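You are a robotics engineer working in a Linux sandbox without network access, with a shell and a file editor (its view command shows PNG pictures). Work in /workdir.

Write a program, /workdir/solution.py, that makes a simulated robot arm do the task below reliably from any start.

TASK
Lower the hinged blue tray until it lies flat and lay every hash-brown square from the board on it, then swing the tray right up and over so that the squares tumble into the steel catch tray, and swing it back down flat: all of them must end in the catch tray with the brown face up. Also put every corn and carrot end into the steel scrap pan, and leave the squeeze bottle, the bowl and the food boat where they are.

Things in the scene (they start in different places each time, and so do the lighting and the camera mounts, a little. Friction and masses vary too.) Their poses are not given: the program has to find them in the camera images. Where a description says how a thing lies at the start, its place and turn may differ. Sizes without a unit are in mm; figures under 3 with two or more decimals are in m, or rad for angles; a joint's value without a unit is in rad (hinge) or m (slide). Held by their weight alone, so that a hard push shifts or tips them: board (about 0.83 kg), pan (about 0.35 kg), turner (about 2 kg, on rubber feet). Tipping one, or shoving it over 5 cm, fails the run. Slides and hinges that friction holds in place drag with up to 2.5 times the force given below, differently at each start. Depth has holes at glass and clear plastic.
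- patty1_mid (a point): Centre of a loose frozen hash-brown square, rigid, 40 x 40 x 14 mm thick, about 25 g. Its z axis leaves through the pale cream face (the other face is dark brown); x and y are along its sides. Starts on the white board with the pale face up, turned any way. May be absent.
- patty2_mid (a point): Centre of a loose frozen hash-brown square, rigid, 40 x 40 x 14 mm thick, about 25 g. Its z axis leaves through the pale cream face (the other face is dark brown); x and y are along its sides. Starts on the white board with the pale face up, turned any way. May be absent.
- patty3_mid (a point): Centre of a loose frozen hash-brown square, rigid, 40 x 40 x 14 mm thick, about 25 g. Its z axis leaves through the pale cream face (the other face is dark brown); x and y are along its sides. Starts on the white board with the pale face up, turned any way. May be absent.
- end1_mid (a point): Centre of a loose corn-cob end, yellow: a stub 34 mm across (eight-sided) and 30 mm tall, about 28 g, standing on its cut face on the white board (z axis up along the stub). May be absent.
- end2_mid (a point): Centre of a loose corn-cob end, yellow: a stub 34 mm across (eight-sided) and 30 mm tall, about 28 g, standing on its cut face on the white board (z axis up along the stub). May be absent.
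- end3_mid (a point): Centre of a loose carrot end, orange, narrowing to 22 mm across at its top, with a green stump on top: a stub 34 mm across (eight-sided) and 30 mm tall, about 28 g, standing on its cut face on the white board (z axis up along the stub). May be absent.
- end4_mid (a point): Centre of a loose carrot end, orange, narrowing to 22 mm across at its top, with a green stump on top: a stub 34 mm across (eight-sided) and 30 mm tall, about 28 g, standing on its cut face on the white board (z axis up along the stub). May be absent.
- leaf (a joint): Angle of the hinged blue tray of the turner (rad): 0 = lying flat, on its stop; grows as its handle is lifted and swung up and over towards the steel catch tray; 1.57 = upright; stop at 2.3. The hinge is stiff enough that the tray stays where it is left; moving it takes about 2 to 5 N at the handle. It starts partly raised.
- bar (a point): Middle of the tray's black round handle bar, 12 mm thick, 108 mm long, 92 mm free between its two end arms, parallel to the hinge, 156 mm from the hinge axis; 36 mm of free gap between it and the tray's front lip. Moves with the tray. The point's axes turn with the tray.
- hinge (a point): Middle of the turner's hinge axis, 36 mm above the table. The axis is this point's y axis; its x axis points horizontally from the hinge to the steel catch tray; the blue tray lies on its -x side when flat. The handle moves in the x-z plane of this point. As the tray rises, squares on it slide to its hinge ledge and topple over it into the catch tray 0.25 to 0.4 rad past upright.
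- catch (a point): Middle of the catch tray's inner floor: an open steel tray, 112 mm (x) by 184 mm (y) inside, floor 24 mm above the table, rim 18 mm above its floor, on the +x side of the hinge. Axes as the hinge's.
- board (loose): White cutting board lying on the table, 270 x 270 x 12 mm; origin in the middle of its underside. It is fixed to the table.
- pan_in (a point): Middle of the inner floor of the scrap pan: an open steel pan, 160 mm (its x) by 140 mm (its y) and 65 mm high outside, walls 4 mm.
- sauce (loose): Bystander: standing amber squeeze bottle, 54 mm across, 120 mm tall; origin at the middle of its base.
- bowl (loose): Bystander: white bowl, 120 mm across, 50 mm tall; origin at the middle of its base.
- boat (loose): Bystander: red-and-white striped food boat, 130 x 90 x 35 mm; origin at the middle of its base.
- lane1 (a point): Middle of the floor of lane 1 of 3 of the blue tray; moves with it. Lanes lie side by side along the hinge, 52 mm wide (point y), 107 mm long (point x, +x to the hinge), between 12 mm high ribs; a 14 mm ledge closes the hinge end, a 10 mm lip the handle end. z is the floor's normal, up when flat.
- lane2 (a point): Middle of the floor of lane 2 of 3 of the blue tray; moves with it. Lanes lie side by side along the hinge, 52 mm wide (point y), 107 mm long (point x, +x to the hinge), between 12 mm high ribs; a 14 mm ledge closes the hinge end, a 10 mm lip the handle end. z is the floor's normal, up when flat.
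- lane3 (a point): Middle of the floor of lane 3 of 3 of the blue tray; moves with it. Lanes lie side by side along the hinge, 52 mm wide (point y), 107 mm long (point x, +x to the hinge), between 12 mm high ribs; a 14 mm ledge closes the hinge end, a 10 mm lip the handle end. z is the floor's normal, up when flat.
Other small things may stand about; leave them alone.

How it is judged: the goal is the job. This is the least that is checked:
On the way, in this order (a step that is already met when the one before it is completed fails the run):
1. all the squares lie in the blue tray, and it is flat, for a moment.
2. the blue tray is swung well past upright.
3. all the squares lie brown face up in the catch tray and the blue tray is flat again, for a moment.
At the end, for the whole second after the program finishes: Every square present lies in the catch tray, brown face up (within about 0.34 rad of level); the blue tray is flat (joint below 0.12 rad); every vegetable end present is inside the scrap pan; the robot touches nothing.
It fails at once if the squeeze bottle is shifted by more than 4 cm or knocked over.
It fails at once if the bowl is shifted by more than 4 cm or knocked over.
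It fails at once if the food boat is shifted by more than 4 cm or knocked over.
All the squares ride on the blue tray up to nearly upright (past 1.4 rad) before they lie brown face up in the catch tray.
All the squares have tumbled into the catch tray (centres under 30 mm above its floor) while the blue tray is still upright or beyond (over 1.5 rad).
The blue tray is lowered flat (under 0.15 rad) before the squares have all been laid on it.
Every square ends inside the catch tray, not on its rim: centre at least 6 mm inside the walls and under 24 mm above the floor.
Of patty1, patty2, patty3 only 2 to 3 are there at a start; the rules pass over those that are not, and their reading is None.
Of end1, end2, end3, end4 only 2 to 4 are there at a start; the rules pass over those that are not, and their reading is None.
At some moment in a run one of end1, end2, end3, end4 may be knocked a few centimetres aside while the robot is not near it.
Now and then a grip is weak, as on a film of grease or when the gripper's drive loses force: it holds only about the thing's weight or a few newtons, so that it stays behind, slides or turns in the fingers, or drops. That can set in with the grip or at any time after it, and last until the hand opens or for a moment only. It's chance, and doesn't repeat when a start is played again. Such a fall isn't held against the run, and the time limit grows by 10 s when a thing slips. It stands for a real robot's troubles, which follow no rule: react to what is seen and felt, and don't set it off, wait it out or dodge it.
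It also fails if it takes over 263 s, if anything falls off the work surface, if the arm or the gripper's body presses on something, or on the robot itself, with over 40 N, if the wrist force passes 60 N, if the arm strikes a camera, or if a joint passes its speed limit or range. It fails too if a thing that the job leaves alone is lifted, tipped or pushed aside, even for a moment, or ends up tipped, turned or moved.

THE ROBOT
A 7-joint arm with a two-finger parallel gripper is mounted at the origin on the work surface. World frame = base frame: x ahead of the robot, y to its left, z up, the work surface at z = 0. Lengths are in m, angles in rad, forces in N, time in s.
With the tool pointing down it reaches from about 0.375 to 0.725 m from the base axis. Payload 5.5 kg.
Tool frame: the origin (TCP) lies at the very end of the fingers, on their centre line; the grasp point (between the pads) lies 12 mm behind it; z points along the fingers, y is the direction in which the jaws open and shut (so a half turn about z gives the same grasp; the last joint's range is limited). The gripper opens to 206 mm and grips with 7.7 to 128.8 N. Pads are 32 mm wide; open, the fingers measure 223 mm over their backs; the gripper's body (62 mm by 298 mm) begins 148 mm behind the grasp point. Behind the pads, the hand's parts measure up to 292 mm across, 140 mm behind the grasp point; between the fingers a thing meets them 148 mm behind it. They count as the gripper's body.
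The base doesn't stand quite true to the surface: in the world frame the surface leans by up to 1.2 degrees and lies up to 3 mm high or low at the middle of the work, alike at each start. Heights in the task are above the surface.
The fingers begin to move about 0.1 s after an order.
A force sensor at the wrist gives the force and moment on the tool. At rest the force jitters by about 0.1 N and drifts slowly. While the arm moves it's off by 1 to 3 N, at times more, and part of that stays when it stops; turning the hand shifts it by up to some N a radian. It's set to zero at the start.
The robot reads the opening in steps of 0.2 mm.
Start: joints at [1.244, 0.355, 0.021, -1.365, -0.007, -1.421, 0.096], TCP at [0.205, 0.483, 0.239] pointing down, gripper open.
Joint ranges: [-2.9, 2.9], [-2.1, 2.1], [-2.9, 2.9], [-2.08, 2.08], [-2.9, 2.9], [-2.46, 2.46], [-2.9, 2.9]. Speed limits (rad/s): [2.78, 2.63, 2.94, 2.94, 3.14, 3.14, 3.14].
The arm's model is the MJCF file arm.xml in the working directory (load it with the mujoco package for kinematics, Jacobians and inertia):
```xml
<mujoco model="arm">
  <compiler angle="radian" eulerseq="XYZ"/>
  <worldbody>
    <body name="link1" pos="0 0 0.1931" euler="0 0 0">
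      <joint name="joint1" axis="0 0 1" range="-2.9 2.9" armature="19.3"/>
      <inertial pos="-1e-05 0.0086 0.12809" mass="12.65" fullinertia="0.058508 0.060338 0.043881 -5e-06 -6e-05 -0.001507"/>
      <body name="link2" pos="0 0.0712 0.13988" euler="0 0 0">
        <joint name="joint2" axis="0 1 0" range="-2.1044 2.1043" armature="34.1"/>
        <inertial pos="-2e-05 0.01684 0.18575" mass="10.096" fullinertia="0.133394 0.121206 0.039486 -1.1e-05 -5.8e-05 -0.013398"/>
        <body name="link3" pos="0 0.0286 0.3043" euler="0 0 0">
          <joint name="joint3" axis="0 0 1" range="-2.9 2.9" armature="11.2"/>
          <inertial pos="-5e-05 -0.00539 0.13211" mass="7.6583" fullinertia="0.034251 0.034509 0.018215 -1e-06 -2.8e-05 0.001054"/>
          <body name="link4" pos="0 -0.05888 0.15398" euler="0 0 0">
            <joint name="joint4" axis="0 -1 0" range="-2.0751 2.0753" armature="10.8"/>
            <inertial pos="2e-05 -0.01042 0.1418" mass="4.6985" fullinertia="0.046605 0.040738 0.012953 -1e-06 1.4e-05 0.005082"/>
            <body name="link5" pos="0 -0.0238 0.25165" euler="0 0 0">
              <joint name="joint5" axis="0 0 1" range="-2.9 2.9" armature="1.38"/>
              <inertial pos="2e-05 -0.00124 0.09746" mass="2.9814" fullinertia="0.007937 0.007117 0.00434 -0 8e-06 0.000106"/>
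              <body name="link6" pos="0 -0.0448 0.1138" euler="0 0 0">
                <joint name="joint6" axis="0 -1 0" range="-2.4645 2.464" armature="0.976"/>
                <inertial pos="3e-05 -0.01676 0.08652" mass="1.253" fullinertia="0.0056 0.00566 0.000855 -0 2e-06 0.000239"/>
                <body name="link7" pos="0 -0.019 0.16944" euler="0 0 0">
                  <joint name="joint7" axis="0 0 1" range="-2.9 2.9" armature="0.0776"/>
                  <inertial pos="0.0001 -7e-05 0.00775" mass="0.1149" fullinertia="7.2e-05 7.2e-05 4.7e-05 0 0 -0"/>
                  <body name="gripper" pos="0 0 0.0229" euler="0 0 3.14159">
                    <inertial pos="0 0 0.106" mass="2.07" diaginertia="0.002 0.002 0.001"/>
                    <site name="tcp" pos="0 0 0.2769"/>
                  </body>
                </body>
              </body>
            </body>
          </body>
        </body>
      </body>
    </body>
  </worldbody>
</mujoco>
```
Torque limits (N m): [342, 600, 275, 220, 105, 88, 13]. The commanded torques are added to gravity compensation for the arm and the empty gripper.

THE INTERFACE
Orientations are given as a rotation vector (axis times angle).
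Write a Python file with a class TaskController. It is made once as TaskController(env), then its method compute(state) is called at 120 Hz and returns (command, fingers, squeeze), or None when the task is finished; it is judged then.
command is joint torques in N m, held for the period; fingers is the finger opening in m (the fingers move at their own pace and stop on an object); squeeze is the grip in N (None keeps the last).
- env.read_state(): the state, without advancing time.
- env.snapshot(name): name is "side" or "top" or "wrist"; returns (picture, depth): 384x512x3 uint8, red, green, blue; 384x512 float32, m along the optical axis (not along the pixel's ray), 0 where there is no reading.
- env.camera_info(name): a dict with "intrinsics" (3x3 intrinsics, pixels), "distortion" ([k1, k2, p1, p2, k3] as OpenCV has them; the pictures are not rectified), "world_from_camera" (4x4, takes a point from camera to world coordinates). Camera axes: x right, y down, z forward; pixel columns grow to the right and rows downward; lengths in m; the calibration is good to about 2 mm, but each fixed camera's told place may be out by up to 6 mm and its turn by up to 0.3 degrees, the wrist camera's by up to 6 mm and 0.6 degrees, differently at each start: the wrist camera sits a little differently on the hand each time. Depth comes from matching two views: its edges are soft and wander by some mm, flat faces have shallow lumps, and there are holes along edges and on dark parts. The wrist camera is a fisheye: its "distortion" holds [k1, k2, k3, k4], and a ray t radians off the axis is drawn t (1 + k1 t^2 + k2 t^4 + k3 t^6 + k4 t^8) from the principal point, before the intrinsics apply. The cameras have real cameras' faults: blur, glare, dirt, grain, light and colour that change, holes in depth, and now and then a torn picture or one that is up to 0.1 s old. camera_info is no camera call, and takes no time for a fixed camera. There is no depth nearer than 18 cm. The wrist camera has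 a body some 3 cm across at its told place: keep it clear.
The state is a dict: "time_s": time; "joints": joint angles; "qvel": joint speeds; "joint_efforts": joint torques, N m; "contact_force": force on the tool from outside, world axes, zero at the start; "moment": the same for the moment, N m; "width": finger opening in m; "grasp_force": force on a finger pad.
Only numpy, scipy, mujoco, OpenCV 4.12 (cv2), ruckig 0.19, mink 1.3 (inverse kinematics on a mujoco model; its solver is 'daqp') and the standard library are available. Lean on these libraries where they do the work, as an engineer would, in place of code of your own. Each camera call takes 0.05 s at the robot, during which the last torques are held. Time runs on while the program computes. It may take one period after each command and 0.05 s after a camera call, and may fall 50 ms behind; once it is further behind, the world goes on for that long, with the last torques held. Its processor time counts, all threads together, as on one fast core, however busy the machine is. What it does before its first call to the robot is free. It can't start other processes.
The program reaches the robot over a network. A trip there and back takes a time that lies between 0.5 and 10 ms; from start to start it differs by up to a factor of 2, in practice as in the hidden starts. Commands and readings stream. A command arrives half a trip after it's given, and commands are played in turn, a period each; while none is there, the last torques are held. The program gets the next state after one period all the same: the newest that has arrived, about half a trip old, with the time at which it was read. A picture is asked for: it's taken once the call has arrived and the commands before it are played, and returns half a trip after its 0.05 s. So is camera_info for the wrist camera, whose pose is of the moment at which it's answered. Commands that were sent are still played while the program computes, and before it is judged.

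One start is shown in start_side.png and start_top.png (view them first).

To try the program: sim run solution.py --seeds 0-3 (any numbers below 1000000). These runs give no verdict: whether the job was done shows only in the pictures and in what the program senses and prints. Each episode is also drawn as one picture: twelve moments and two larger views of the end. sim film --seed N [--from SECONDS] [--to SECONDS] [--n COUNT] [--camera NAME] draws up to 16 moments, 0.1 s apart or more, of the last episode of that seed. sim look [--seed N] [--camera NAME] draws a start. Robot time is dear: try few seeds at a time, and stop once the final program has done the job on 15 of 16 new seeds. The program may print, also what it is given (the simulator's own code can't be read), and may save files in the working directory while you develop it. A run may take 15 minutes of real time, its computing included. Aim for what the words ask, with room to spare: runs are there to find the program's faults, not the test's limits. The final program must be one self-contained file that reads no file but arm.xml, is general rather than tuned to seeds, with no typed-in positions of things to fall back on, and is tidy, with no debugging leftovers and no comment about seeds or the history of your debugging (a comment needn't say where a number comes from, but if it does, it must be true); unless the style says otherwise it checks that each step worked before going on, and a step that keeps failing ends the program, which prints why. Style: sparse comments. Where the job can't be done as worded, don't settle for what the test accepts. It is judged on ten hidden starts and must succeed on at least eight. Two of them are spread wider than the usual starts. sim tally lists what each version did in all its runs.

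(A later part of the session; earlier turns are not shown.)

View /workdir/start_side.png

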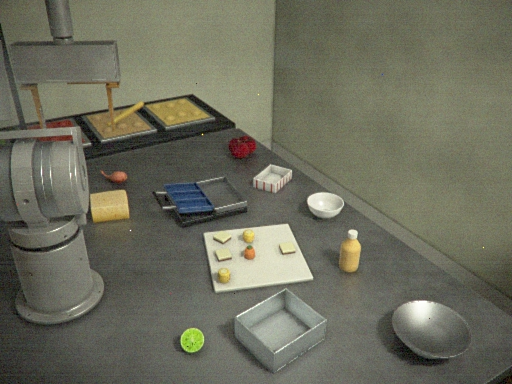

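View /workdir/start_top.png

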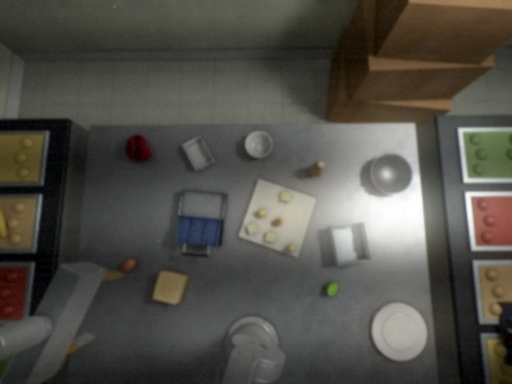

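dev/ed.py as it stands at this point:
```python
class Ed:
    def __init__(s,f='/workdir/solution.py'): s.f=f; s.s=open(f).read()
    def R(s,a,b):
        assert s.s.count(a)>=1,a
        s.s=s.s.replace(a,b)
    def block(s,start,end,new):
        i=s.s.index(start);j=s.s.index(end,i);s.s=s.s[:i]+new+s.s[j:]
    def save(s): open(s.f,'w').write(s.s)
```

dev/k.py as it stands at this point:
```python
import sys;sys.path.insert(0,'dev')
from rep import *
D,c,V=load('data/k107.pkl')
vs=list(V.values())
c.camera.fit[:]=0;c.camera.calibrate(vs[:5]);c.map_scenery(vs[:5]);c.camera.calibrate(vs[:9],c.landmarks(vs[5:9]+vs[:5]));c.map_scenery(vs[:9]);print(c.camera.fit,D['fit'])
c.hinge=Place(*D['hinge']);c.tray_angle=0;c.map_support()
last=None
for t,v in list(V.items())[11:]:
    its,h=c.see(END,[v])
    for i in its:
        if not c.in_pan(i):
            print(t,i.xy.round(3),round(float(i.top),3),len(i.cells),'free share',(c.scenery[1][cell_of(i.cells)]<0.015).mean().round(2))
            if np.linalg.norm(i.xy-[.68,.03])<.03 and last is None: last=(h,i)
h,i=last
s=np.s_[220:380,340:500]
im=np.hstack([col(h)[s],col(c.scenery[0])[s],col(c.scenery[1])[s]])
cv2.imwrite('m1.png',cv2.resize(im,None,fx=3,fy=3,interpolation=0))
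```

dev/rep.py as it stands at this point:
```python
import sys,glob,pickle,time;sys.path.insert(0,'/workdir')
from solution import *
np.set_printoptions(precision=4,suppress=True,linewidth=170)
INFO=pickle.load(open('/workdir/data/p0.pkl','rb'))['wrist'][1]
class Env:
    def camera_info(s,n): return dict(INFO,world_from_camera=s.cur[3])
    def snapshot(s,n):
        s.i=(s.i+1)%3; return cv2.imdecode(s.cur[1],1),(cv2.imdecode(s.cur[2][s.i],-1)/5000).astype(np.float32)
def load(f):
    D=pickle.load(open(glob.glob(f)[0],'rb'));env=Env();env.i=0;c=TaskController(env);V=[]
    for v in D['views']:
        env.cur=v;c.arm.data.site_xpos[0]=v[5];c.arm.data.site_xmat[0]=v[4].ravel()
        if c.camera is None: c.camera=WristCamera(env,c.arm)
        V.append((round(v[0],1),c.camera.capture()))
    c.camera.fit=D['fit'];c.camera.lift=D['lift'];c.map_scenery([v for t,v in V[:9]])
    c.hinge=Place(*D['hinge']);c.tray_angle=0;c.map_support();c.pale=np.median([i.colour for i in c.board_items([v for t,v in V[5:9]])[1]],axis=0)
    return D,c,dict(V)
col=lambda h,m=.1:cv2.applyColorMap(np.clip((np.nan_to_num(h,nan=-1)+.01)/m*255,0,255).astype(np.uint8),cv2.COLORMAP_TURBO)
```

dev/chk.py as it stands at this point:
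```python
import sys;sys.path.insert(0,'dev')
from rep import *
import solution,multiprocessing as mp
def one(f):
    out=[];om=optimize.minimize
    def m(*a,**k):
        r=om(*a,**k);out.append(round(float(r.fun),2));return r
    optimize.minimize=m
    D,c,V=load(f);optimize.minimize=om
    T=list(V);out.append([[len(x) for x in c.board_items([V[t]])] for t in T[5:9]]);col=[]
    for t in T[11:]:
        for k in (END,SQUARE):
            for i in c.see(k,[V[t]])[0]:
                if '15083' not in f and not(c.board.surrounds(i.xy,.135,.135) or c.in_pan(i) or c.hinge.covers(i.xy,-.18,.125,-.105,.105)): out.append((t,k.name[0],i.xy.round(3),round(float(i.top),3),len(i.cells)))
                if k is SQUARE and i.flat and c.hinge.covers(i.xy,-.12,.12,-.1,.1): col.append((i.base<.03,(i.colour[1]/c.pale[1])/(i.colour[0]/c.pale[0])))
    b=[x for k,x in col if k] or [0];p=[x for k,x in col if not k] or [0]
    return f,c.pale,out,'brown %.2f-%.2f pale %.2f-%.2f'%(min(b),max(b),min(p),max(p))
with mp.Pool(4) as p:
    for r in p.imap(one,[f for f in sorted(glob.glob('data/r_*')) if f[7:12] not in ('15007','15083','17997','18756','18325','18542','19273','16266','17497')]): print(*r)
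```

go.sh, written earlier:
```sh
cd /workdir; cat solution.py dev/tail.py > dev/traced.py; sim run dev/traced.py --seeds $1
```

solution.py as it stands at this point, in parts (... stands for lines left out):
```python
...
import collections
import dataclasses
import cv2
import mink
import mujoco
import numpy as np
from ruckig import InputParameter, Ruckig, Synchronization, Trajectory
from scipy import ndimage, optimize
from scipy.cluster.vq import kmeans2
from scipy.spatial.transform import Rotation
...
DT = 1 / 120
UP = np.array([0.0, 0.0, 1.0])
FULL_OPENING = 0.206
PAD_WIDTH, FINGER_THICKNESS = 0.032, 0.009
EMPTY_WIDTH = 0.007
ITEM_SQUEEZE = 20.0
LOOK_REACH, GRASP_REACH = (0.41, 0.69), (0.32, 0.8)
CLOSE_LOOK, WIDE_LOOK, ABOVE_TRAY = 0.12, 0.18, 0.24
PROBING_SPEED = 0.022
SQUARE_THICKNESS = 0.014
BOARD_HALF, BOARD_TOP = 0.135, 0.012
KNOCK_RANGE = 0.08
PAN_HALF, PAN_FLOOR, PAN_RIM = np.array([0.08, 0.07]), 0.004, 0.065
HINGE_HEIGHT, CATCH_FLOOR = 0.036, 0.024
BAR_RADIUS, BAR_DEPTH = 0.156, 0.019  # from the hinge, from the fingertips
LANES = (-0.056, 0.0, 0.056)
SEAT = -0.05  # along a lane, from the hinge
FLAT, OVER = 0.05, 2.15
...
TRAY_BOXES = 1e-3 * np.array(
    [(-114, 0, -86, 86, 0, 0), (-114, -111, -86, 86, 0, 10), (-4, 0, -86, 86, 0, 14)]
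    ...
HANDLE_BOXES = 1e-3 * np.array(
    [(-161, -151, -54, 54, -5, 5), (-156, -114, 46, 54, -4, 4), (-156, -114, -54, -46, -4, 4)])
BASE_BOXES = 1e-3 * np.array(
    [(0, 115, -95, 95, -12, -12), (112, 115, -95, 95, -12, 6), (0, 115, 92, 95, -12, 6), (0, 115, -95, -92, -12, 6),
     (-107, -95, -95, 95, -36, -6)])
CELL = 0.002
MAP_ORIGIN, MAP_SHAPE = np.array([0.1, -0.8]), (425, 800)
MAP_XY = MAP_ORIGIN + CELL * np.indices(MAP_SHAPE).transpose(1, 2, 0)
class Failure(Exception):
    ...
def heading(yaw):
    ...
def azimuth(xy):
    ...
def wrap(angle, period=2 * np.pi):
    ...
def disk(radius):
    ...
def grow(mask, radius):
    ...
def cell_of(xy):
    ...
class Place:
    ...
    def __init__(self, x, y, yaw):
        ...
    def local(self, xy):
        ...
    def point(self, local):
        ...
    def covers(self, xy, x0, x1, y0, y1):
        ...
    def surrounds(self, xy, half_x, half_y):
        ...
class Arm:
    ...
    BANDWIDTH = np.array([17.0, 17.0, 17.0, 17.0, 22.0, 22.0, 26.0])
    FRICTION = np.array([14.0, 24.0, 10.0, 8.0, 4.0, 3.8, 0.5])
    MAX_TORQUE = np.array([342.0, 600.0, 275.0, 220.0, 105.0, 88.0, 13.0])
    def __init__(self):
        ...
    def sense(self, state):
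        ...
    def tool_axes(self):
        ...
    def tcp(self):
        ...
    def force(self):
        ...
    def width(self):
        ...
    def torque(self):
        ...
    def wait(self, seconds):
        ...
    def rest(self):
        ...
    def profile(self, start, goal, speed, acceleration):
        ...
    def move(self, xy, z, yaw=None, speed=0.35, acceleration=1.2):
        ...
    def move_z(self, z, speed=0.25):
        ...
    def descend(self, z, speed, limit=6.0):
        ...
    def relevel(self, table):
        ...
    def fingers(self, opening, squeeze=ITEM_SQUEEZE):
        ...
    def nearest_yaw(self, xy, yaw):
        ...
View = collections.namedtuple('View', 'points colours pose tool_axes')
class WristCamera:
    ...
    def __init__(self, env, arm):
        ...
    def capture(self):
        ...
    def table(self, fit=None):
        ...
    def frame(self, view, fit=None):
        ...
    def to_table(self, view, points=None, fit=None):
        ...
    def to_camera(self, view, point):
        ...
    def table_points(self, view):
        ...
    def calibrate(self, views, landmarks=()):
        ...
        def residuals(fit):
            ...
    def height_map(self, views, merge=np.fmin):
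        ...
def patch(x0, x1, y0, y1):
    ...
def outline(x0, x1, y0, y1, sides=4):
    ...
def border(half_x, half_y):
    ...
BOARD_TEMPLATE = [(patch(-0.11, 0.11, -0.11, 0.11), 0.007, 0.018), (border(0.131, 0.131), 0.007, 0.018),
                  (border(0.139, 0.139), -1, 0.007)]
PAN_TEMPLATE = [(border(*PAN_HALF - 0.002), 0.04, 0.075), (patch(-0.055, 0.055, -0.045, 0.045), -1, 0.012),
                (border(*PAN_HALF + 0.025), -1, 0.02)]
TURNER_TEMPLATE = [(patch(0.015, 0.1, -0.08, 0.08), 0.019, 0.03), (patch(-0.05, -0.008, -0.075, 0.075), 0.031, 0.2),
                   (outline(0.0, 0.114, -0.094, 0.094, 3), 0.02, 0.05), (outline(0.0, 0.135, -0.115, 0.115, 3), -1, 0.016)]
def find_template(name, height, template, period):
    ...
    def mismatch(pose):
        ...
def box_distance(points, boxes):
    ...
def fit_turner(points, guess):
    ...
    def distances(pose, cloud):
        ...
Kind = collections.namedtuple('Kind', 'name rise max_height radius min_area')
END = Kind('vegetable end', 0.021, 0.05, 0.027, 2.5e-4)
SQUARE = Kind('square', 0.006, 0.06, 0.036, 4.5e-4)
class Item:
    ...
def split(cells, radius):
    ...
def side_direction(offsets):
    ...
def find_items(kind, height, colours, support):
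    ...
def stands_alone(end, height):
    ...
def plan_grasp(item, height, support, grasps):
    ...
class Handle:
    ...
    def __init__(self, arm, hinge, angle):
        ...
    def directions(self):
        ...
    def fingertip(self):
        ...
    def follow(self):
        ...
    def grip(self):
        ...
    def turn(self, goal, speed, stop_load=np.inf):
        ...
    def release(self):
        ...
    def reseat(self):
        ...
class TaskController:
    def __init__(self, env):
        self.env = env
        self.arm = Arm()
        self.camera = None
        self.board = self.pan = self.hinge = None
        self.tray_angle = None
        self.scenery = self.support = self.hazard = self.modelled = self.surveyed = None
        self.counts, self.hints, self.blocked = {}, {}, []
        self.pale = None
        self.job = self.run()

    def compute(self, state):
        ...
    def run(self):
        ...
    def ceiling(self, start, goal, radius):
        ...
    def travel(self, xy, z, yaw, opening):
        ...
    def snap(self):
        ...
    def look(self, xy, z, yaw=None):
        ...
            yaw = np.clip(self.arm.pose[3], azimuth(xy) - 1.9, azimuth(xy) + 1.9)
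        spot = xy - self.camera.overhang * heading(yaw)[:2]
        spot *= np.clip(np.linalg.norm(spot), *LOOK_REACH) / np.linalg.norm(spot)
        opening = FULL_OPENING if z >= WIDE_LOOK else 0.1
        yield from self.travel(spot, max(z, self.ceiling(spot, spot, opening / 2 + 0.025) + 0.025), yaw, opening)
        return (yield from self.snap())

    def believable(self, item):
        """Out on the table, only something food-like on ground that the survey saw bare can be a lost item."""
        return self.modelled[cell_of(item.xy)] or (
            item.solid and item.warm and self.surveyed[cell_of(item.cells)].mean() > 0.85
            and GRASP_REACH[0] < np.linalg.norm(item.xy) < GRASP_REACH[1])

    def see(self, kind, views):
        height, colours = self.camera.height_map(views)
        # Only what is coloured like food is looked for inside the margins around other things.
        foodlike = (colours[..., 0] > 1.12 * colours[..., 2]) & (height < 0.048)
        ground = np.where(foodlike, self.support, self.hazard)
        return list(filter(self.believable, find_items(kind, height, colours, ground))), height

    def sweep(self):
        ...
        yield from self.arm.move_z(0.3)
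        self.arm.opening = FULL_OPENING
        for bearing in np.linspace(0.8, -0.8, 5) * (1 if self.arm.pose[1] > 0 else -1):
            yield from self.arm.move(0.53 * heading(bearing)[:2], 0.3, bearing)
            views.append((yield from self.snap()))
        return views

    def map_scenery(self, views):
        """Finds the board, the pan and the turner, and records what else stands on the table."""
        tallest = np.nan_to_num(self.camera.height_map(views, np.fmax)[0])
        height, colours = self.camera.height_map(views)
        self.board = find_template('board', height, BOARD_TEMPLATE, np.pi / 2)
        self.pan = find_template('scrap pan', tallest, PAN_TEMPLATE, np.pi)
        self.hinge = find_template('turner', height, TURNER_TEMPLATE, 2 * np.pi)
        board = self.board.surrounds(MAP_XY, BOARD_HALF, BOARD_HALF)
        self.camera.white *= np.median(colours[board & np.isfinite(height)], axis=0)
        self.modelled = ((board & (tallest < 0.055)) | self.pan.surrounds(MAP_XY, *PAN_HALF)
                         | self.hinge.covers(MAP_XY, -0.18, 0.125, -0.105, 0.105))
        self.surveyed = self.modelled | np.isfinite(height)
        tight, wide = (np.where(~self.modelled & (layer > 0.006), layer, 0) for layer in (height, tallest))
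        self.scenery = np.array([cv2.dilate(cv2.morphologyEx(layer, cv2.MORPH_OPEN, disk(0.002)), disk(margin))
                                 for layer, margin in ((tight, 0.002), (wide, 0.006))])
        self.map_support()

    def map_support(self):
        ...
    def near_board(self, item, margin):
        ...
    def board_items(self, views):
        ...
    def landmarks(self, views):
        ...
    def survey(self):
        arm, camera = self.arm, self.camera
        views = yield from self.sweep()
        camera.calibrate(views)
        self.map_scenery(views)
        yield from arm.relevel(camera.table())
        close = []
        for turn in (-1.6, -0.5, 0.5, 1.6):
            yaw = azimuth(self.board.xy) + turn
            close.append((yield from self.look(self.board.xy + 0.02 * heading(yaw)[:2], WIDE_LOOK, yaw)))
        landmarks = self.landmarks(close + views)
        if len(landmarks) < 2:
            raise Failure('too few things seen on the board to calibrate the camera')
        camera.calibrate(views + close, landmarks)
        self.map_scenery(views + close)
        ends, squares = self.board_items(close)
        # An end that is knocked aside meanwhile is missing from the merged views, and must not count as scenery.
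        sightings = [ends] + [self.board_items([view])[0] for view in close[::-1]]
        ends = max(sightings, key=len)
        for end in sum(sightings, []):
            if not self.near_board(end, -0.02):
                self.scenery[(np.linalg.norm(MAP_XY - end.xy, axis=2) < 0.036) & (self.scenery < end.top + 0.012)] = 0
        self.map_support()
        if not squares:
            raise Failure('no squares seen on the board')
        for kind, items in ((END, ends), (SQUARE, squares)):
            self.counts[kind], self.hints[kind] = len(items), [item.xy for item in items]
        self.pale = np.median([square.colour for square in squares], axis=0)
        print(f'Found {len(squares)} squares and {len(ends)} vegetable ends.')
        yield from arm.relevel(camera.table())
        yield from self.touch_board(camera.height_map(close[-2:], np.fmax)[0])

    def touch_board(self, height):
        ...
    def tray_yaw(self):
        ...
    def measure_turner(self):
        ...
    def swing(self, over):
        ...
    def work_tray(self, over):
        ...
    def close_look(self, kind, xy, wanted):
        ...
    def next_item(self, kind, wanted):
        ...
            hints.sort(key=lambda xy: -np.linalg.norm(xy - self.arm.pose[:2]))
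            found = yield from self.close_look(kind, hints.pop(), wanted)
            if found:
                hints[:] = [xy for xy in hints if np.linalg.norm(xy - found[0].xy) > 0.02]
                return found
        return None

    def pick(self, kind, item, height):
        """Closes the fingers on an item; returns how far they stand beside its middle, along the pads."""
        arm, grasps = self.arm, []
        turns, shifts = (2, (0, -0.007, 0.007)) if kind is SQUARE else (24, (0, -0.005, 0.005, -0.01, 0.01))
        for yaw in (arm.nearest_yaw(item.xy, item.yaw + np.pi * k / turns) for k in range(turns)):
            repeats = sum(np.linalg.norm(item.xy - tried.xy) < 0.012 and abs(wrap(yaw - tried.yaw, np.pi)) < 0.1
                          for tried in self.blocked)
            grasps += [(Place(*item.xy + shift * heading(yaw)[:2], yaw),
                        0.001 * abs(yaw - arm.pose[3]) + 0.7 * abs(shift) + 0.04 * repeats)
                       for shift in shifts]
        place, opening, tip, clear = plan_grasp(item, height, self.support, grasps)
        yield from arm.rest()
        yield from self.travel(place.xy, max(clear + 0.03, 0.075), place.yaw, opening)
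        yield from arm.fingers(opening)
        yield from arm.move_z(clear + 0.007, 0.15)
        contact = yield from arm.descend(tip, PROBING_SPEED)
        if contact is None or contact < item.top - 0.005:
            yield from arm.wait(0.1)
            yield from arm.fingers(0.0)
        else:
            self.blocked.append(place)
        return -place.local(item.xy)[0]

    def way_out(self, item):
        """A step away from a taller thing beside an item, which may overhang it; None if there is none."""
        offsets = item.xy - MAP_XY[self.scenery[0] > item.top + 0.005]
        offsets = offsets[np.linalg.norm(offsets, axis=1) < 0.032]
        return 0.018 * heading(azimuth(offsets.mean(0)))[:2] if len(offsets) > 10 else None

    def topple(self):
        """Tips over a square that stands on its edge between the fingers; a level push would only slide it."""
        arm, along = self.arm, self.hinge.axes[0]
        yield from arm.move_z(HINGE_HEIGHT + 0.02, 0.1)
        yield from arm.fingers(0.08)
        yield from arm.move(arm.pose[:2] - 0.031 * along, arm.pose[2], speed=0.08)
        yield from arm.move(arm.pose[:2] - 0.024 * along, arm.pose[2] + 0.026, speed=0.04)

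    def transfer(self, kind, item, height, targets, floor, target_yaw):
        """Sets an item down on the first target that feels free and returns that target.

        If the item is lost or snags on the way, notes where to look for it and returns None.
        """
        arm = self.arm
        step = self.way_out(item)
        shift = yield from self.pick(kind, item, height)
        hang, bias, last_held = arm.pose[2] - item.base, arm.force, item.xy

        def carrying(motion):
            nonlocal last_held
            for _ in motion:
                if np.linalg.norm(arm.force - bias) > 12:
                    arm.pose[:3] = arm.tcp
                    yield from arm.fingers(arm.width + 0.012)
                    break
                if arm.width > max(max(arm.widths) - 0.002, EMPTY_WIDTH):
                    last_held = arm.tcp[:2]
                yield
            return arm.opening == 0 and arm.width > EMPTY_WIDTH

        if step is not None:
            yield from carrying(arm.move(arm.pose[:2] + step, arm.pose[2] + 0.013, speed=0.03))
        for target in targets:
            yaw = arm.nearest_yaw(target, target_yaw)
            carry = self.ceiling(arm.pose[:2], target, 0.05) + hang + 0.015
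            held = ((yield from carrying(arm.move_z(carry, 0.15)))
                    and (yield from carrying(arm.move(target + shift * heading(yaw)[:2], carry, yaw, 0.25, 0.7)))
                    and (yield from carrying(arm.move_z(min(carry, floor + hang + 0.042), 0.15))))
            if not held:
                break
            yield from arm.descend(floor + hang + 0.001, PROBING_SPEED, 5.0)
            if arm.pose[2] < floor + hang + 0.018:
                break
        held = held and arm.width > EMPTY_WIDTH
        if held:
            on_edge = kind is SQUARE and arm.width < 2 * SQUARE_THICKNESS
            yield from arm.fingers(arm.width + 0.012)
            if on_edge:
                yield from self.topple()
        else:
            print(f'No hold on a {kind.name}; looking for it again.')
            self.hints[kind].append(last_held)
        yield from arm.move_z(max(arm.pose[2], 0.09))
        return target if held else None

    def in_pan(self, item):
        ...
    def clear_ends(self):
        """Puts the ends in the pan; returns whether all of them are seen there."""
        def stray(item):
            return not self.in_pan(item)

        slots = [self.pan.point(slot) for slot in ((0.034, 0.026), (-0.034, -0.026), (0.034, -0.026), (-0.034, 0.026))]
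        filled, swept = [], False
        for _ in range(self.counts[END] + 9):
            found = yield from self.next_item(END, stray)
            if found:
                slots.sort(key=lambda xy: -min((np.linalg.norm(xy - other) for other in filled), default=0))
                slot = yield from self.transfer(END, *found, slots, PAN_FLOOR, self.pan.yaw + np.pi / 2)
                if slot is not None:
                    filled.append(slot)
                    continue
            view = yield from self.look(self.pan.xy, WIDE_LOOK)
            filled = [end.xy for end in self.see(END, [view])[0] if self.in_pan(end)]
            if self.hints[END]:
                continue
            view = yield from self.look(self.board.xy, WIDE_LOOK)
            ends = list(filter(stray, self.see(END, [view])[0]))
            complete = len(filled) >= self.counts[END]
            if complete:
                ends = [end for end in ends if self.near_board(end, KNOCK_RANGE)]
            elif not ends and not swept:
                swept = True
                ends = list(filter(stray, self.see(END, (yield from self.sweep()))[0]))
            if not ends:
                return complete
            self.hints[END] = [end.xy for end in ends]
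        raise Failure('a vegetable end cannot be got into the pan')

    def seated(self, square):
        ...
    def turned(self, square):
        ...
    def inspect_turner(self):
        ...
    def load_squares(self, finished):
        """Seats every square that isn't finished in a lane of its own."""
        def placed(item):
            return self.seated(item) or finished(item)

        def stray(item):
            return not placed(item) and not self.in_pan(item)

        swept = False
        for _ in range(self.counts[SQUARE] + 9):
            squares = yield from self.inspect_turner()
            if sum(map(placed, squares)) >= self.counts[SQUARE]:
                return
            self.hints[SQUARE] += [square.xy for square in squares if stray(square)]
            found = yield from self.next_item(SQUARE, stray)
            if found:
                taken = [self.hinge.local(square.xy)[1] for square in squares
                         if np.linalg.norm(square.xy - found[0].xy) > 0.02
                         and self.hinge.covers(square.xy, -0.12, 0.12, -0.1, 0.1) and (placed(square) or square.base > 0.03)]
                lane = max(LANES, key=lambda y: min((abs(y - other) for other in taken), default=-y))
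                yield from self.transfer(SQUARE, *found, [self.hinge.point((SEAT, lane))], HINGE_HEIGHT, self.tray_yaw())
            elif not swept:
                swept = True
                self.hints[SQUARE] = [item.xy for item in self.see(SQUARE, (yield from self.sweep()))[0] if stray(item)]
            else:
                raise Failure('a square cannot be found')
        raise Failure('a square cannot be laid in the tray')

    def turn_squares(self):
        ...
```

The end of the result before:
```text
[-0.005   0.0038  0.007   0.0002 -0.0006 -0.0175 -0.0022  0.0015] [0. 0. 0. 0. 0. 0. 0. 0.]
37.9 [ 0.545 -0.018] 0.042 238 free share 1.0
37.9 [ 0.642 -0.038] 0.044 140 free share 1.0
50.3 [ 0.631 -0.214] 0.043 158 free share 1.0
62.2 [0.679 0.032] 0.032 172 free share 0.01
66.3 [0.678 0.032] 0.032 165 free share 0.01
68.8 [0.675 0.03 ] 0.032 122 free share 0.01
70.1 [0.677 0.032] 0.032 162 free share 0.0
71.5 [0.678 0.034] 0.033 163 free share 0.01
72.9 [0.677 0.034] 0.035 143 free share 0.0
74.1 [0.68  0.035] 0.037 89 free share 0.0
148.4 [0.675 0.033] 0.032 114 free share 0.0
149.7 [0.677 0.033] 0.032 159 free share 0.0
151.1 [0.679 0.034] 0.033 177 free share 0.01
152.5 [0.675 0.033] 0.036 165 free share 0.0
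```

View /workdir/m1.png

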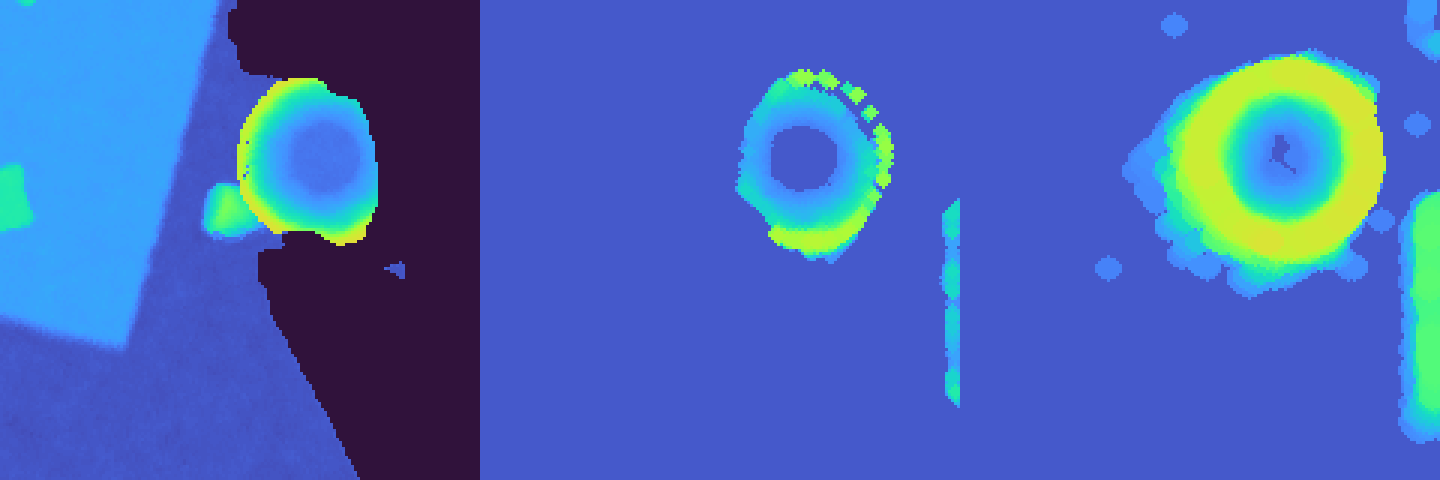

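```bash
cd /workdir && cat > dev/e1.py <<'E'
import sys;sys.path.insert(0,'dev')
from ed import Ed
e=Ed()
e.R("""        self.pale = None
""","""        self.pale = self.missing = None
""")
e.block("    def believable(self, item):","    def see(",'''    def believable(self, kind, item):
        """Out on the table, only something food-like on ground that the survey saw bare can be a lost item."""
        index = cell_of(item.cells)
        new = self.missing is kind or np.mean(self.scenery[1][index] < item.top - 0.005) > 0.15
        return self.modelled[cell_of(item.xy)] or (
            new and item.solid and item.warm and self.surveyed[index].mean() > 0.85
            and GRASP_REACH[0] < np.linalg.norm(item.xy) < GRASP_REACH[1])

''')
e.R("return list(filter(self.believable, find_items(kind, height, colours, ground))), height",
    "return [item for item in find_items(kind, height, colours, ground) if self.believable(kind, item)], height")
e.R('''    def map_scenery(self, views):''','''    def search(self, kind, wanted):
        """Looks everywhere for a missing item; returns the likeliest sighting, as a list of one or none."""
        self.missing = kind
        views = yield from self.sweep()
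        sightings = [item for view in views for item in self.see(kind, [view])[0] if wanted(item)]
        return sorted(sightings, key=lambda item: len(item.cells))[-1:]

    def map_scenery(self, views):''')
e.R("""        place, opening, tip, clear = plan_grasp(item, height, self.support, grasps)
""","""        place, opening, tip, clear = plan_grasp(item, np.where(np.isnan(height), self.hazard, height),
                                                np.maximum(self.support, self.overhangs(item, height)), grasps)
""")
e.block("    def way_out(","    def topple(","")
e.R('''    def pick(self, kind, item, height):''','''    def overhangs(self, item, height):
        """Heights of the bystanders that rise above an item."""
        return np.where((height > item.top + 0.008) & (self.scenery[1] > item.top), height, 0)

    def way_out(self, item, height):
        """A step away from a taller thing close beside an item; None if there is none."""
        offsets = item.xy - MAP_XY[self.overhangs(item, height) > 0]
        offsets = offsets[np.linalg.norm(offsets, axis=1) < 0.032]
        return 0.018 * heading(azimuth(offsets.mean(0)))[:2] if len(offsets) > 10 else None

    def pick(self, kind, item, height):''')
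e.R("self.way_out(item)\n","self.way_out(item, height)\n")
e.R("""        if held:
            on_edge""","""        if held:
            self.missing = None
            on_edge""")
e.R("filled, swept = [], False","filled = []")
e.R("""            elif not ends and not swept:
                swept = True
                ends = list(filter(stray, self.see(END, (yield from self.sweep()))[0]))
""","""            elif not ends and self.missing is not END:
                ends = yield from self.search(END, stray)
""")
e.R("        swept = False\n","")
e.R("""            elif not swept:
                swept = True
                self.hints[SQUARE] = [item.xy for item in self.see(SQUARE, (yield from self.sweep()))[0] if stray(item)]
""","""            elif self.missing is not SQUARE:
                self.hints[SQUARE] = [item.xy for item in (yield from self.search(SQUARE, stray))]
""")
e.R("""        self.scenery[(np.linalg.norm""","""        self.scenery[(np.linalg.norm""")
e.save()
E
python dev/e1.py; grep -n swept solution.py
cat >> dev/k.py <<'E'
c.missing=END
for t in (62.2,66.3):
    its,h=c.see(END,[V[t]]); i=[i for i in its if not c.in_pan(i)][0]
    print(i.xy,c.way_out(i,h))
    g=[(Place(*i.xy+s*heading(y)[:2],y),.7*abs(s)) for y in np.arange(24)*np.pi/24 for s in (0,-.005,.005,-.01,.01)]
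    p,*r=plan_grasp(i,np.where(np.isnan(h),c.hazard,h),np.maximum(c.support,c.overhangs(i,h)),g);print(p.xy,p.yaw,r)
E
sed -i 's/^last=None/last=None;c.missing=END/' dev/k.py; OMP_NUM_THREADS=1 python dev/k.py | tail -4
```

```text
[0.679  0.0323] [ 0.0065 -0.0168]
[0.6803 0.0224] 1.7016960206944713 [0.05, np.float64(0.003248929977416992), np.float32(0.047626503)]
[0.6782 0.0317] [ 0.0038 -0.0176]
[0.6795 0.0218] 1.7016960206944713 [0.05, np.float64(0.006000000052154064), np.float32(0.042019695)]
```

```bash
cd /workdir && ls dev/SIDE 2>/dev/null; time bash dev/go.sh 107,5; cat dev/ends.py
```

```text
seed 107: ran (143.3 s, 4.61 s of it while the program computed)
  peaks (forces smoothed over 0.04 s; joint_speed as a share of its limit): {'wrist_N': 15.22, 'joint_speed': 0.64}
  printed:
    [  14.5] Found 3 squares and 3 vegetable ends.
    [  22.6] fit [-0.005   0.0037  0.007   0.0001 -0.0005 -0.0175 -0.0022  0.0013] lift -0.0009 board [ 0.6065 -0.1339] pan [ 0.4255 -0.5157]
    [  26.2] turner [0.4551 0.301 ] 6.2151 0.169 0.96
    [  37.0] turner [0.4543 0.3014] 6.215 -0.0 0.97
    [  81.2] turner [0.4545 0.3015] 6.2151 -0.006 0.98
    [  91.9] turner [0.4544 0.3012] 6.2175 -0.006 0.94
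    [ 103.4] turner [0.4546 0.3014] 6.2141 -0.005 0.89
    [ 115.1] turner [0.4547 0.3013] 6.2118 -0.003 0.86
    [ 135.6] turner [0.453  0.3009] 6.2115 0.0 0.85
    [ 140.8] Done: the squares are turned and the ends are in the pan.
    /workdir/data/r_21275_26728.pkl
seed 5: ran (146.57 s, 3.23 s of it while the program computed)
  peaks (forces smoothed over 0.04 s; joint_speed as a share of its limit): {'wrist_N': 11.39, 'joint_speed': 0.57}
  printed:
    [  14.7] Found 2 squares and 4 vegetable ends.
    [  21.5] fit [ 0.0003  0.0007 -0.0046 -0.0048 -0.0003 -0.0178 -0.0025 -0.0001] lift 0.0003 board [ 0.5252 -0.0119] pan [ 0.5378 -0.4055]
    [  25.3] turner [0.5373 0.3846] 6.2206 0.35 0.96
    [  36.0] turner [0.5375 0.3847] 6.2171 0.003 0.96
    [  96.8] turner [0.5371 0.3844] 6.2168 -0.0 0.98
    [ 106.6] turner [0.5371 0.3845] 6.2182 -0.0 0.93
    [ 118.5] turner [0.5374 0.3843] 6.2199 0.001 0.89
    [ 139.0] turner [0.5369 0.385 ] 6.2222 0.003 0.89
    [ 144.1] Done: the squares are turned and the ends are in the pan.
    /workdir/data/r_21274_26729.pkl
seed 5 drawn, picture: /workdir/pics/film_35_5.png
seed 107 drawn, picture: /workdir/pics/film_35_107.png
2 run
import sys,glob,cv2,numpy as np
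o=[]
for s in sys.argv[1:]:
    im=cv2.imread(sorted(glob.glob(f'pics/film_*_{s}.png'))[-1])
    a=cv2.resize(im[50:215,60:280],(600,450),interpolation=cv2.INTER_CUBIC);b=cv2.resize(im[500:665,960:1180],(600,450),interpolation=cv2.INTER_CUBIC)
    c=cv2.resize(im[800:1025,720:1090],(740,450),interpolation=cv2.INTER_CUBIC)
    o.append(cv2.putText(np.hstack([a,b,c]),s,(5,30),0,1,(0,255,255),2))
cv2.imwrite('m1.png',np.vstack(o))

real	4m42.772s
user	0m0.037s
sys	0m0.010s
```

View /workdir/pics/film_35_107.png

```bash
cd /workdir && cat dev/ev.py; python dev/ev.py data/r_21275_26728.pkl 36 80 | cut -c1-260
```

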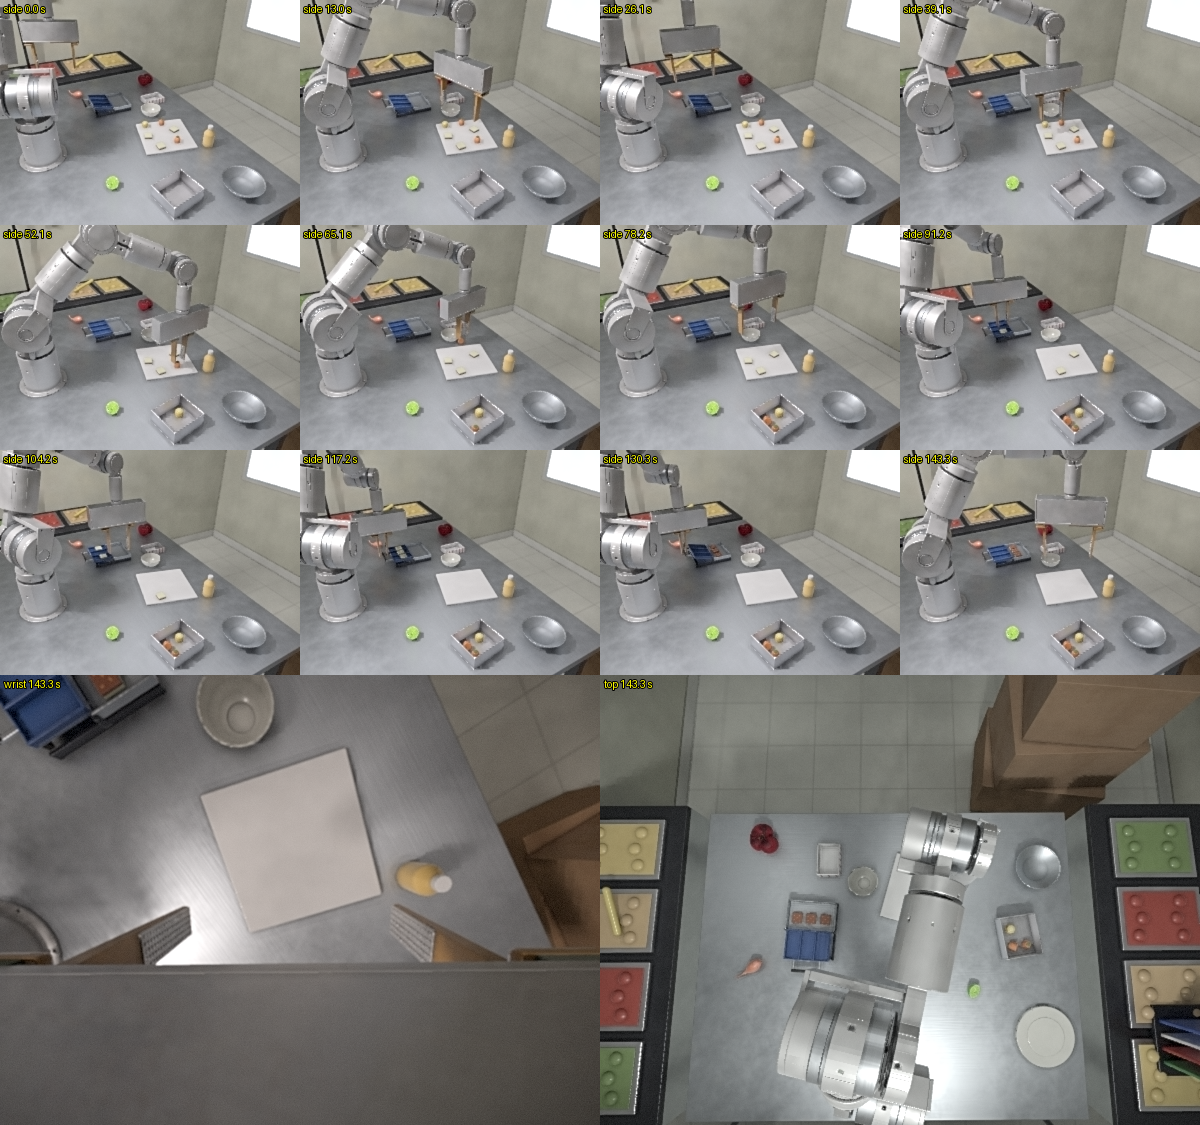

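```text
import pickle,sys,numpy as np,cv2
D=pickle.load(open(sys.argv[1],'rb'))
t0,t1=(float(sys.argv[2]),float(sys.argv[3])) if len(sys.argv)>2 else (0,0)
print('pale',D['pale'])
for e in sorted(D['ev'],key=lambda e:e[0]):
    if not t0<=e[0]<=t1: continue
    if e[1][0]=='see':
        print(round(e[0],1),'see',e[1][1])
        for i in e[1][2]: print('      ',*i)
    else: print(round(e[0],1),*e[1])
f=lambda h,m=.15:cv2.applyColorMap(np.clip((np.nan_to_num(h,nan=-1)+.01)/m*255,0,255).astype(np.uint8),cv2.COLORMAP_TURBO)
cv2.imwrite('m1.png',cv2.resize(f(D['support'])[::-1,::-1],None,fx=1.5,fy=1.5))
o=[]
for t,j,d,*_ in D['views']:
    if t0<=t<=t1:
        im=np.clip(cv2.imdecode(j,1)[:300,:,::-1]*1.5,0,255).astype(np.uint8);cv2.putText(im,f'{t:.1f}',(5,20),0,.7,(0,255,255),2);o.append(im)
o=o[:16]
if o:
    while len(o)%4:o.append(o[0]*0)
    cv2.imwrite('m2.png',np.vstack([np.hstack(o[i:i+4]) for i in range(0,len(o),4)]))
pale [1.0654205  1.0782609  0.92622954]
37.0 turner [0.45433745 0.30135329] 6.215 -0.0 0.97
38.8 see vegetable end
       [ 0.5454 -0.0178] -0.25 0.012 0.0415 [1.0560747  0.9826087  0.60655737] False False 226 [ 0.1126 -0.3122]
       [ 0.6416 -0.0382] 0.16 0.012 0.0437 [0.7383177  0.5826087  0.39344263] False False 142 [ 0.21  -0.326]
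38.8 transfer vegetable end [ 0.54539823 -0.01775221] [ 0.45553035 -0.48513392] 48.9917
50.6 see vegetable end
       [ 0.6309 -0.2135] 0.75 0.012 0.0433 [0.69158876 0.6        0.40983605] False False 159 [ 0.2113 -0.5016]
50.6 transfer vegetable end [ 0.63093082 -0.21349686] [ 0.39554322 -0.54620391] 60.3333
62.6 see vegetable end
       [0.6785 0.0322] -0.18 0.0 0.0318 [0.6168224  0.4        0.25409836] False False 170 [ 0.242  -0.2532]
63.6 see vegetable end
       [0.6799 0.0334] -0.4 0.0 0.0316 [0.89252335 0.5826087  0.36065573] False False 187 [ 0.2433 -0.2519]
63.6 transfer vegetable end [0.67989305 0.03342246] [ 0.38820994 -0.49472359] 75.3667
76.3 see vegetable end
       [ 0.3902 -0.4937] -0.19 0.004 0.0355 [0.99065423 0.6347826  0.39344263] False False 197 [-0.0098 -0.7975]
       [ 0.396  -0.5457] -0.23 0.004 0.036 [0.8130841  0.66086954 0.45901638] False False 147 [-5.000e-04 -8.491e-01]
       [ 0.4559 -0.4848] 0.39 0.004 0.0342 [0.95327103 0.93043476 0.58196723] False False 222 [ 0.0552 -0.7842]
78.1 see vegetable end
```

```bash
cd /workdir && cat > dev/k2.py <<'E'
import sys;sys.path.insert(0,'dev')
from rep import *
D,c,V=load('data/r_21275_26728.pkl')
for t,v in V.items():
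    p=c.camera.to_table(v);m=(np.linalg.norm(p[:,:2]-[.652,.093],axis=1)<.072)&(p[:,2]>.043)&(p[:,2]<.056)
    if m.sum()>300:
        q=p[m,:2];r=optimize.least_squares(lambda x:np.linalg.norm(q-x[:2],axis=1)-x[2],[.652,.093,.057],loss='cauchy',f_scale=.002);print(t,m.sum(),r.x)
L=D['log'];s=L[(L[:,0]>64)&(L[:,0]<72)][::20];print(s[:,[0,5,6,7,8,9,10,11]])
E
OMP_NUM_THREADS=1 python dev/k2.py; python dev/ends.py 5
```

View /workdir/m1.png

```text
3.0 612 [0.6442 0.0976 0.0555]
4.4 699 [0.6442 0.0957 0.0555]
5.8 406 [0.6439 0.0954 0.0554]
12.9 872 [0.6442 0.0941 0.0558]
38.8 813 [0.6435 0.0943 0.0557]
62.6 534 [0.6449 0.0951 0.0563]
63.6 1490 [0.6452 0.0953 0.0558]
[[64.0083  0.6683  0.1023  0.119  -0.9673  4.5621  1.9049  0.0981]
 [64.175   0.6731  0.0742  0.1033  1.0427  0.18    2.1641  0.0622]
 [64.3417  0.68    0.0367  0.0824  0.7476 -2.2501 -0.8733  0.0537]
 [64.5083  0.6826  0.0244  0.0756 -0.2858 -0.4898 -0.3772  0.0533]
 [64.675   0.6826  0.0244  0.0731  0.1023  1.2838  2.3582  0.0533]
 [64.8417  0.6821  0.0247  0.0564 -1.475   1.9271 -0.4253  0.0533]
 [65.0083  0.6824  0.0247  0.0522 -0.4472  0.4039  0.164   0.0533]
 [65.175   0.6824  0.0247  0.052  -0.4896  0.3872  1.0353  0.0533]
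 [65.3417  0.6824  0.0245  0.048  -0.2126  0.9559  0.3176  0.0533]
 [65.5083  0.6823  0.0245  0.0443 -0.0379  0.1491  0.687   0.0533]
 [65.675   0.6823  0.0246  0.0407 -0.542   0.4781 -0.3267  0.0533]
 [65.8417  0.6823  0.0246  0.0371 -0.5284  0.8376 -0.0767  0.0533]
 [66.0083  0.6824  0.0243  0.0334 -0.2798  0.8296 -0.4439  0.0533]
 [66.175   0.6824  0.0244  0.0298  0.0042  0.3996 -0.1606  0.0533]
 [66.3417  0.6823  0.0244  0.0261 -0.2745  0.3547 -0.64    0.0533]
 [66.5083  0.6824  0.0244  0.0225  0.305   0.0613  0.3433  0.0533]
 [66.675   0.6824  0.0244  0.0188 -0.4815  0.5289  0.4263  0.0533]
 [66.8417  0.6824  0.0243  0.0152 -0.5524  0.7198  0.7847  0.0533]
 [67.0083  0.6824  0.0243  0.0115  0.231   0.655  -0.1966  0.0533]
 [67.175   0.6824  0.0243  0.0078 -0.7116  0.5449 -0.0513  0.0533]
 [67.3417  0.6824  0.0244  0.0041 -0.6565  0.5274  0.1431  0.0533]
 [67.5083  0.6824  0.0243  0.0031 -0.3528  0.4714  0.1254  0.0533]
 [67.675   0.6824  0.0244  0.0031 -0.2676  0.6273  0.017   0.0533]
 [67.8417  0.6824  0.0244  0.0031 -0.0927  0.5414  0.1768  0.0362]
 [68.0083  0.6826  0.0238  0.0032 -1.5437  2.257  -1.2332  0.0362]
 [68.175   0.6855  0.0181  0.0067 -0.3878  0.5069 -0.5797  0.0362]
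 [68.3417  0.687   0.0132  0.0109 -0.2621  1.0543 -0.0547  0.0362]
 [68.5083  0.6889  0.0084  0.0152  0.339  -0.1465  0.006   0.0362]
 [68.675   0.6894  0.0071  0.0162  0.0701  0.9643 -1.2654  0.0362]
 [68.8417  0.689   0.0067  0.0296  0.1056  0.324  -2.4611  0.0362]
 [69.0083  0.6892  0.0061  0.0549 -0.2556 -0.1004  0.9475  0.0362]
 [69.175   0.6892  0.0062  0.0783 -2.1395  1.0941  2.0952  0.0362]
 [69.3417  0.6889  0.0062  0.0826 -0.1542  0.4313 -0.1225  0.0362]
 [69.5083  0.6844  0.0016  0.0833  0.0728  2.4859 -0.3824  0.0362]
 [69.675   0.6704 -0.0234  0.0834 -1.0219 -0.2242 -0.5177  0.0362]
 [69.8417  0.6475 -0.0635  0.0832  0.4972  2.0461  0.3083  0.0362]
 [70.0083  0.6234 -0.1053  0.0831  1.6079  0.8519 -1.0696  0.0362]
 [70.175   0.599  -0.1472  0.0831 -0.151  -0.1703 -1.2493  0.0362]
 [70.3417  0.5746 -0.1891  0.0831 -0.2504  1.8754 -0.4149  0.0362]
 [70.5083  0.55   -0.231   0.0831 -0.5398 -0.2593 -2.306   0.0362]
 [70.675   0.5254 -0.273   0.0831  0.0732  0.6278 -1.027   0.0362]
 [70.8417  0.5008 -0.3141  0.0829  1.3539  2.7506 -1.55    0.0362]
 [71.0083  0.4778 -0.3565  0.0835 -0.0371 -0.2004 -1.2669  0.0362]
 [71.175   0.4529 -0.398   0.0834  0.033   1.3066 -0.7205  0.0362]
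 [71.3417  0.4281 -0.4394  0.0832 -2.2629 -0.2533 -1.8383  0.0362]
 [71.5083  0.405  -0.4782  0.0832 -1.5799 -0.2946  0.1119  0.0362]
 [71.675   0.3916 -0.5006  0.0832 -1.5659 -1.0236 -0.7306  0.0362]
 [71.8417  0.389  -0.5052  0.0832  0.0966  1.0883 -0.5255  0.0362]]
```

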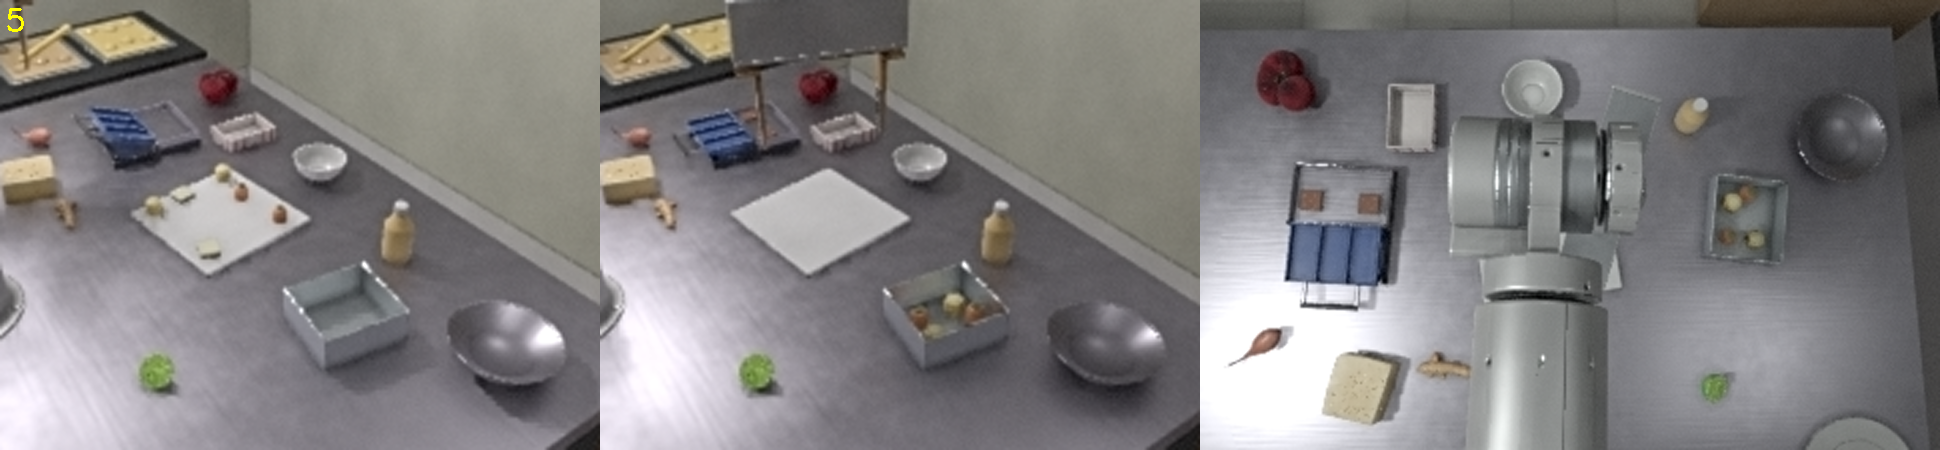

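```bash
cd /workdir && sed -i 's/m.sum()>300/m.sum()>60/; $d' dev/k2.py && OMP_NUM_THREADS=1 python dev/k2.py | tail -6; python -m pyflakes solution.py 2>&1 | head; awk 'length>122{print FILENAME": "FNR": "length}' solution.py; grep -n -i "seed\|debug\|pickle" solution.py; OMP_NUM_THREADS=1 python dev/chk.py | cut -c1-250
```

```text
38.8 813 [0.6435 0.0943 0.0557]
62.6 534 [0.6449 0.0951 0.0563]
63.6 1490 [0.6452 0.0953 0.0558]
78.1 120 [0.6443 0.1018 0.0612]
78.5 114 [0.6443 0.1022 0.0617]
135.6 63 [0.6463 0.1002 0.0507]
solution.py: 326: 124
solution.py: 358: 123
solution.py: 729: 123
solution.py: 1043: 125
438:        seeds = np.array([cells[part].mean(0) for part in np.array_split(np.argsort(along), count)])
439:        centres, labels = kmeans2(cells, seeds, minit='matrix')
data/r_15553_23126.pkl [0.9912 0.9909 0.8585] [0.13, 0.07, 0.06, [[2, 3], [2, 3], [2, 3], [2, 3]]] brown 0.66-0.73 pale 0.99-1.00
data/r_15822_27853.pkl [1.1353 1.1462 1.0079] [0.12, 0.07, 0.06, [[2, 2], [2, 2], [2, 2], [2, 2]], (35.8, 'v', array([0.649, 0.075]), 0.032, 149), (35.8, 's', array([0.652, 0.075]), 0.032, 185), (48.6, 'v', array([0.649, 0.071]), 0.032, 269), (48.6, 
data/r_15830_27852.pkl [1.0048 1.0097 0.8594] [0.13, 0.06, 0.08, [[3, 2], [3, 2], [3, 2], [3, 2]]] brown 0.69-0.71 pale 1.01-1.02
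data/r_15845_27856.pkl [1.     1.0038 0.8545] [0.13, 0.06, 0.03, [[3, 2], [3, 2], [3, 2], [3, 2]]] brown 0.67-0.73 pale 1.01-1.01
data/r_16535_20552.pkl [1.0253 1.0099 0.883 ] [0.12, 0.07, 0.1, [[2, 2], [2, 2], [2, 2], [2, 2]]] brown 0.67-0.74 pale 1.00-1.00
data/r_16553_20549.pkl [1.4158 1.4062 1.2021] [0.18, 0.06, 0.07, [[2, 2], [2, 2], [2, 2], [2, 2]]] brown 0.68-0.73 pale 1.00-1.01
data/r_16596_20547.pkl [1.0392 1.0306 0.914 ] [0.16, 0.07, 0.05, [[3, 3], [3, 3], [3, 3], [3, 3]]] brown 0.67-0.72 pale 1.02-1.04
data/r_16628_20553.pkl [1.0404 1.0312 0.871 ] [0.13, 0.05, 0.09, [[3, 3], [3, 3], [3, 3], [3, 3]], (38.0, 'v', array([ 0.693, -0.183]), 0.032, 175), (38.0, 's', array([ 0.699, -0.184]), 0.029, 372), (48.6, 'v', array([ 0.692, -0.183]), 0.032, 192), (
data/r_16996_8989.pkl [1.3873 1.3763 1.1789] [0.17, 0.06, 0.06, [[2, 2], [2, 2], [2, 2], [2, 2]], (78.8, 's', array([0.519, 0.142]), 0.013, 383), (79.8, 's', array([0.52 , 0.141]), 0.013, 415)] brown 0.68-0.73 pale 1.00-1.01
data/r_17269_14696.pkl [1.0309 1.0152 0.8763] [0.11, 0.07, 0.1, [[2, 2], [2, 2], [2, 2], [2, 2]]] brown 0.67-0.75 pale 1.00-1.00
data/r_19760_947.pkl [1.   1.   0.86] [0.13, 0.07, 0.05, [[2, 3], [2, 3], [2, 3], [2, 3]], (97.2, 'v', array([0.547, 0.205]), 0.038, 199), (97.2, 's', array([0.549, 0.201]), 0.036, 351), (98.5, 'v', array([0.546, 0.208]), 0.039, 163), (98.5, 's', arr
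data/r_20683_20126.pkl [1.0857 1.0877 0.9256] [0.22, 0.06, 0.12, [[3, 3], [3, 3], [3, 3], [3, 3]], (62.2, 'v', array([0.681, 0.031]), 0.033, 172), (62.2, 's', array([0.682, 0.03 ]), 0.031, 246), (66.3, 'v', array([0.683, 0.029]), 0.032, 175), (66.3, 
data/r_21274_26729.pkl [1.035  1.0158 0.8656] [0.14, 0.08, 0.03, [[4, 2], [4, 2], [4, 2], [4, 2]]] brown 0.66-0.69 pale 1.01-1.02
data/r_21275_26728.pkl [1.0857 1.0877 0.9256] [0.16, 0.06, 0.06, [[3, 3], [3, 3], [3, 3], [3, 3]], (62.6, 'v', array([0.679, 0.032]), 0.032, 171), (62.6, 's', array([0.68 , 0.031]), 0.031, 252), (63.6, 'v', array([0.68 , 0.034]), 0.032, 195), (63.6,
```

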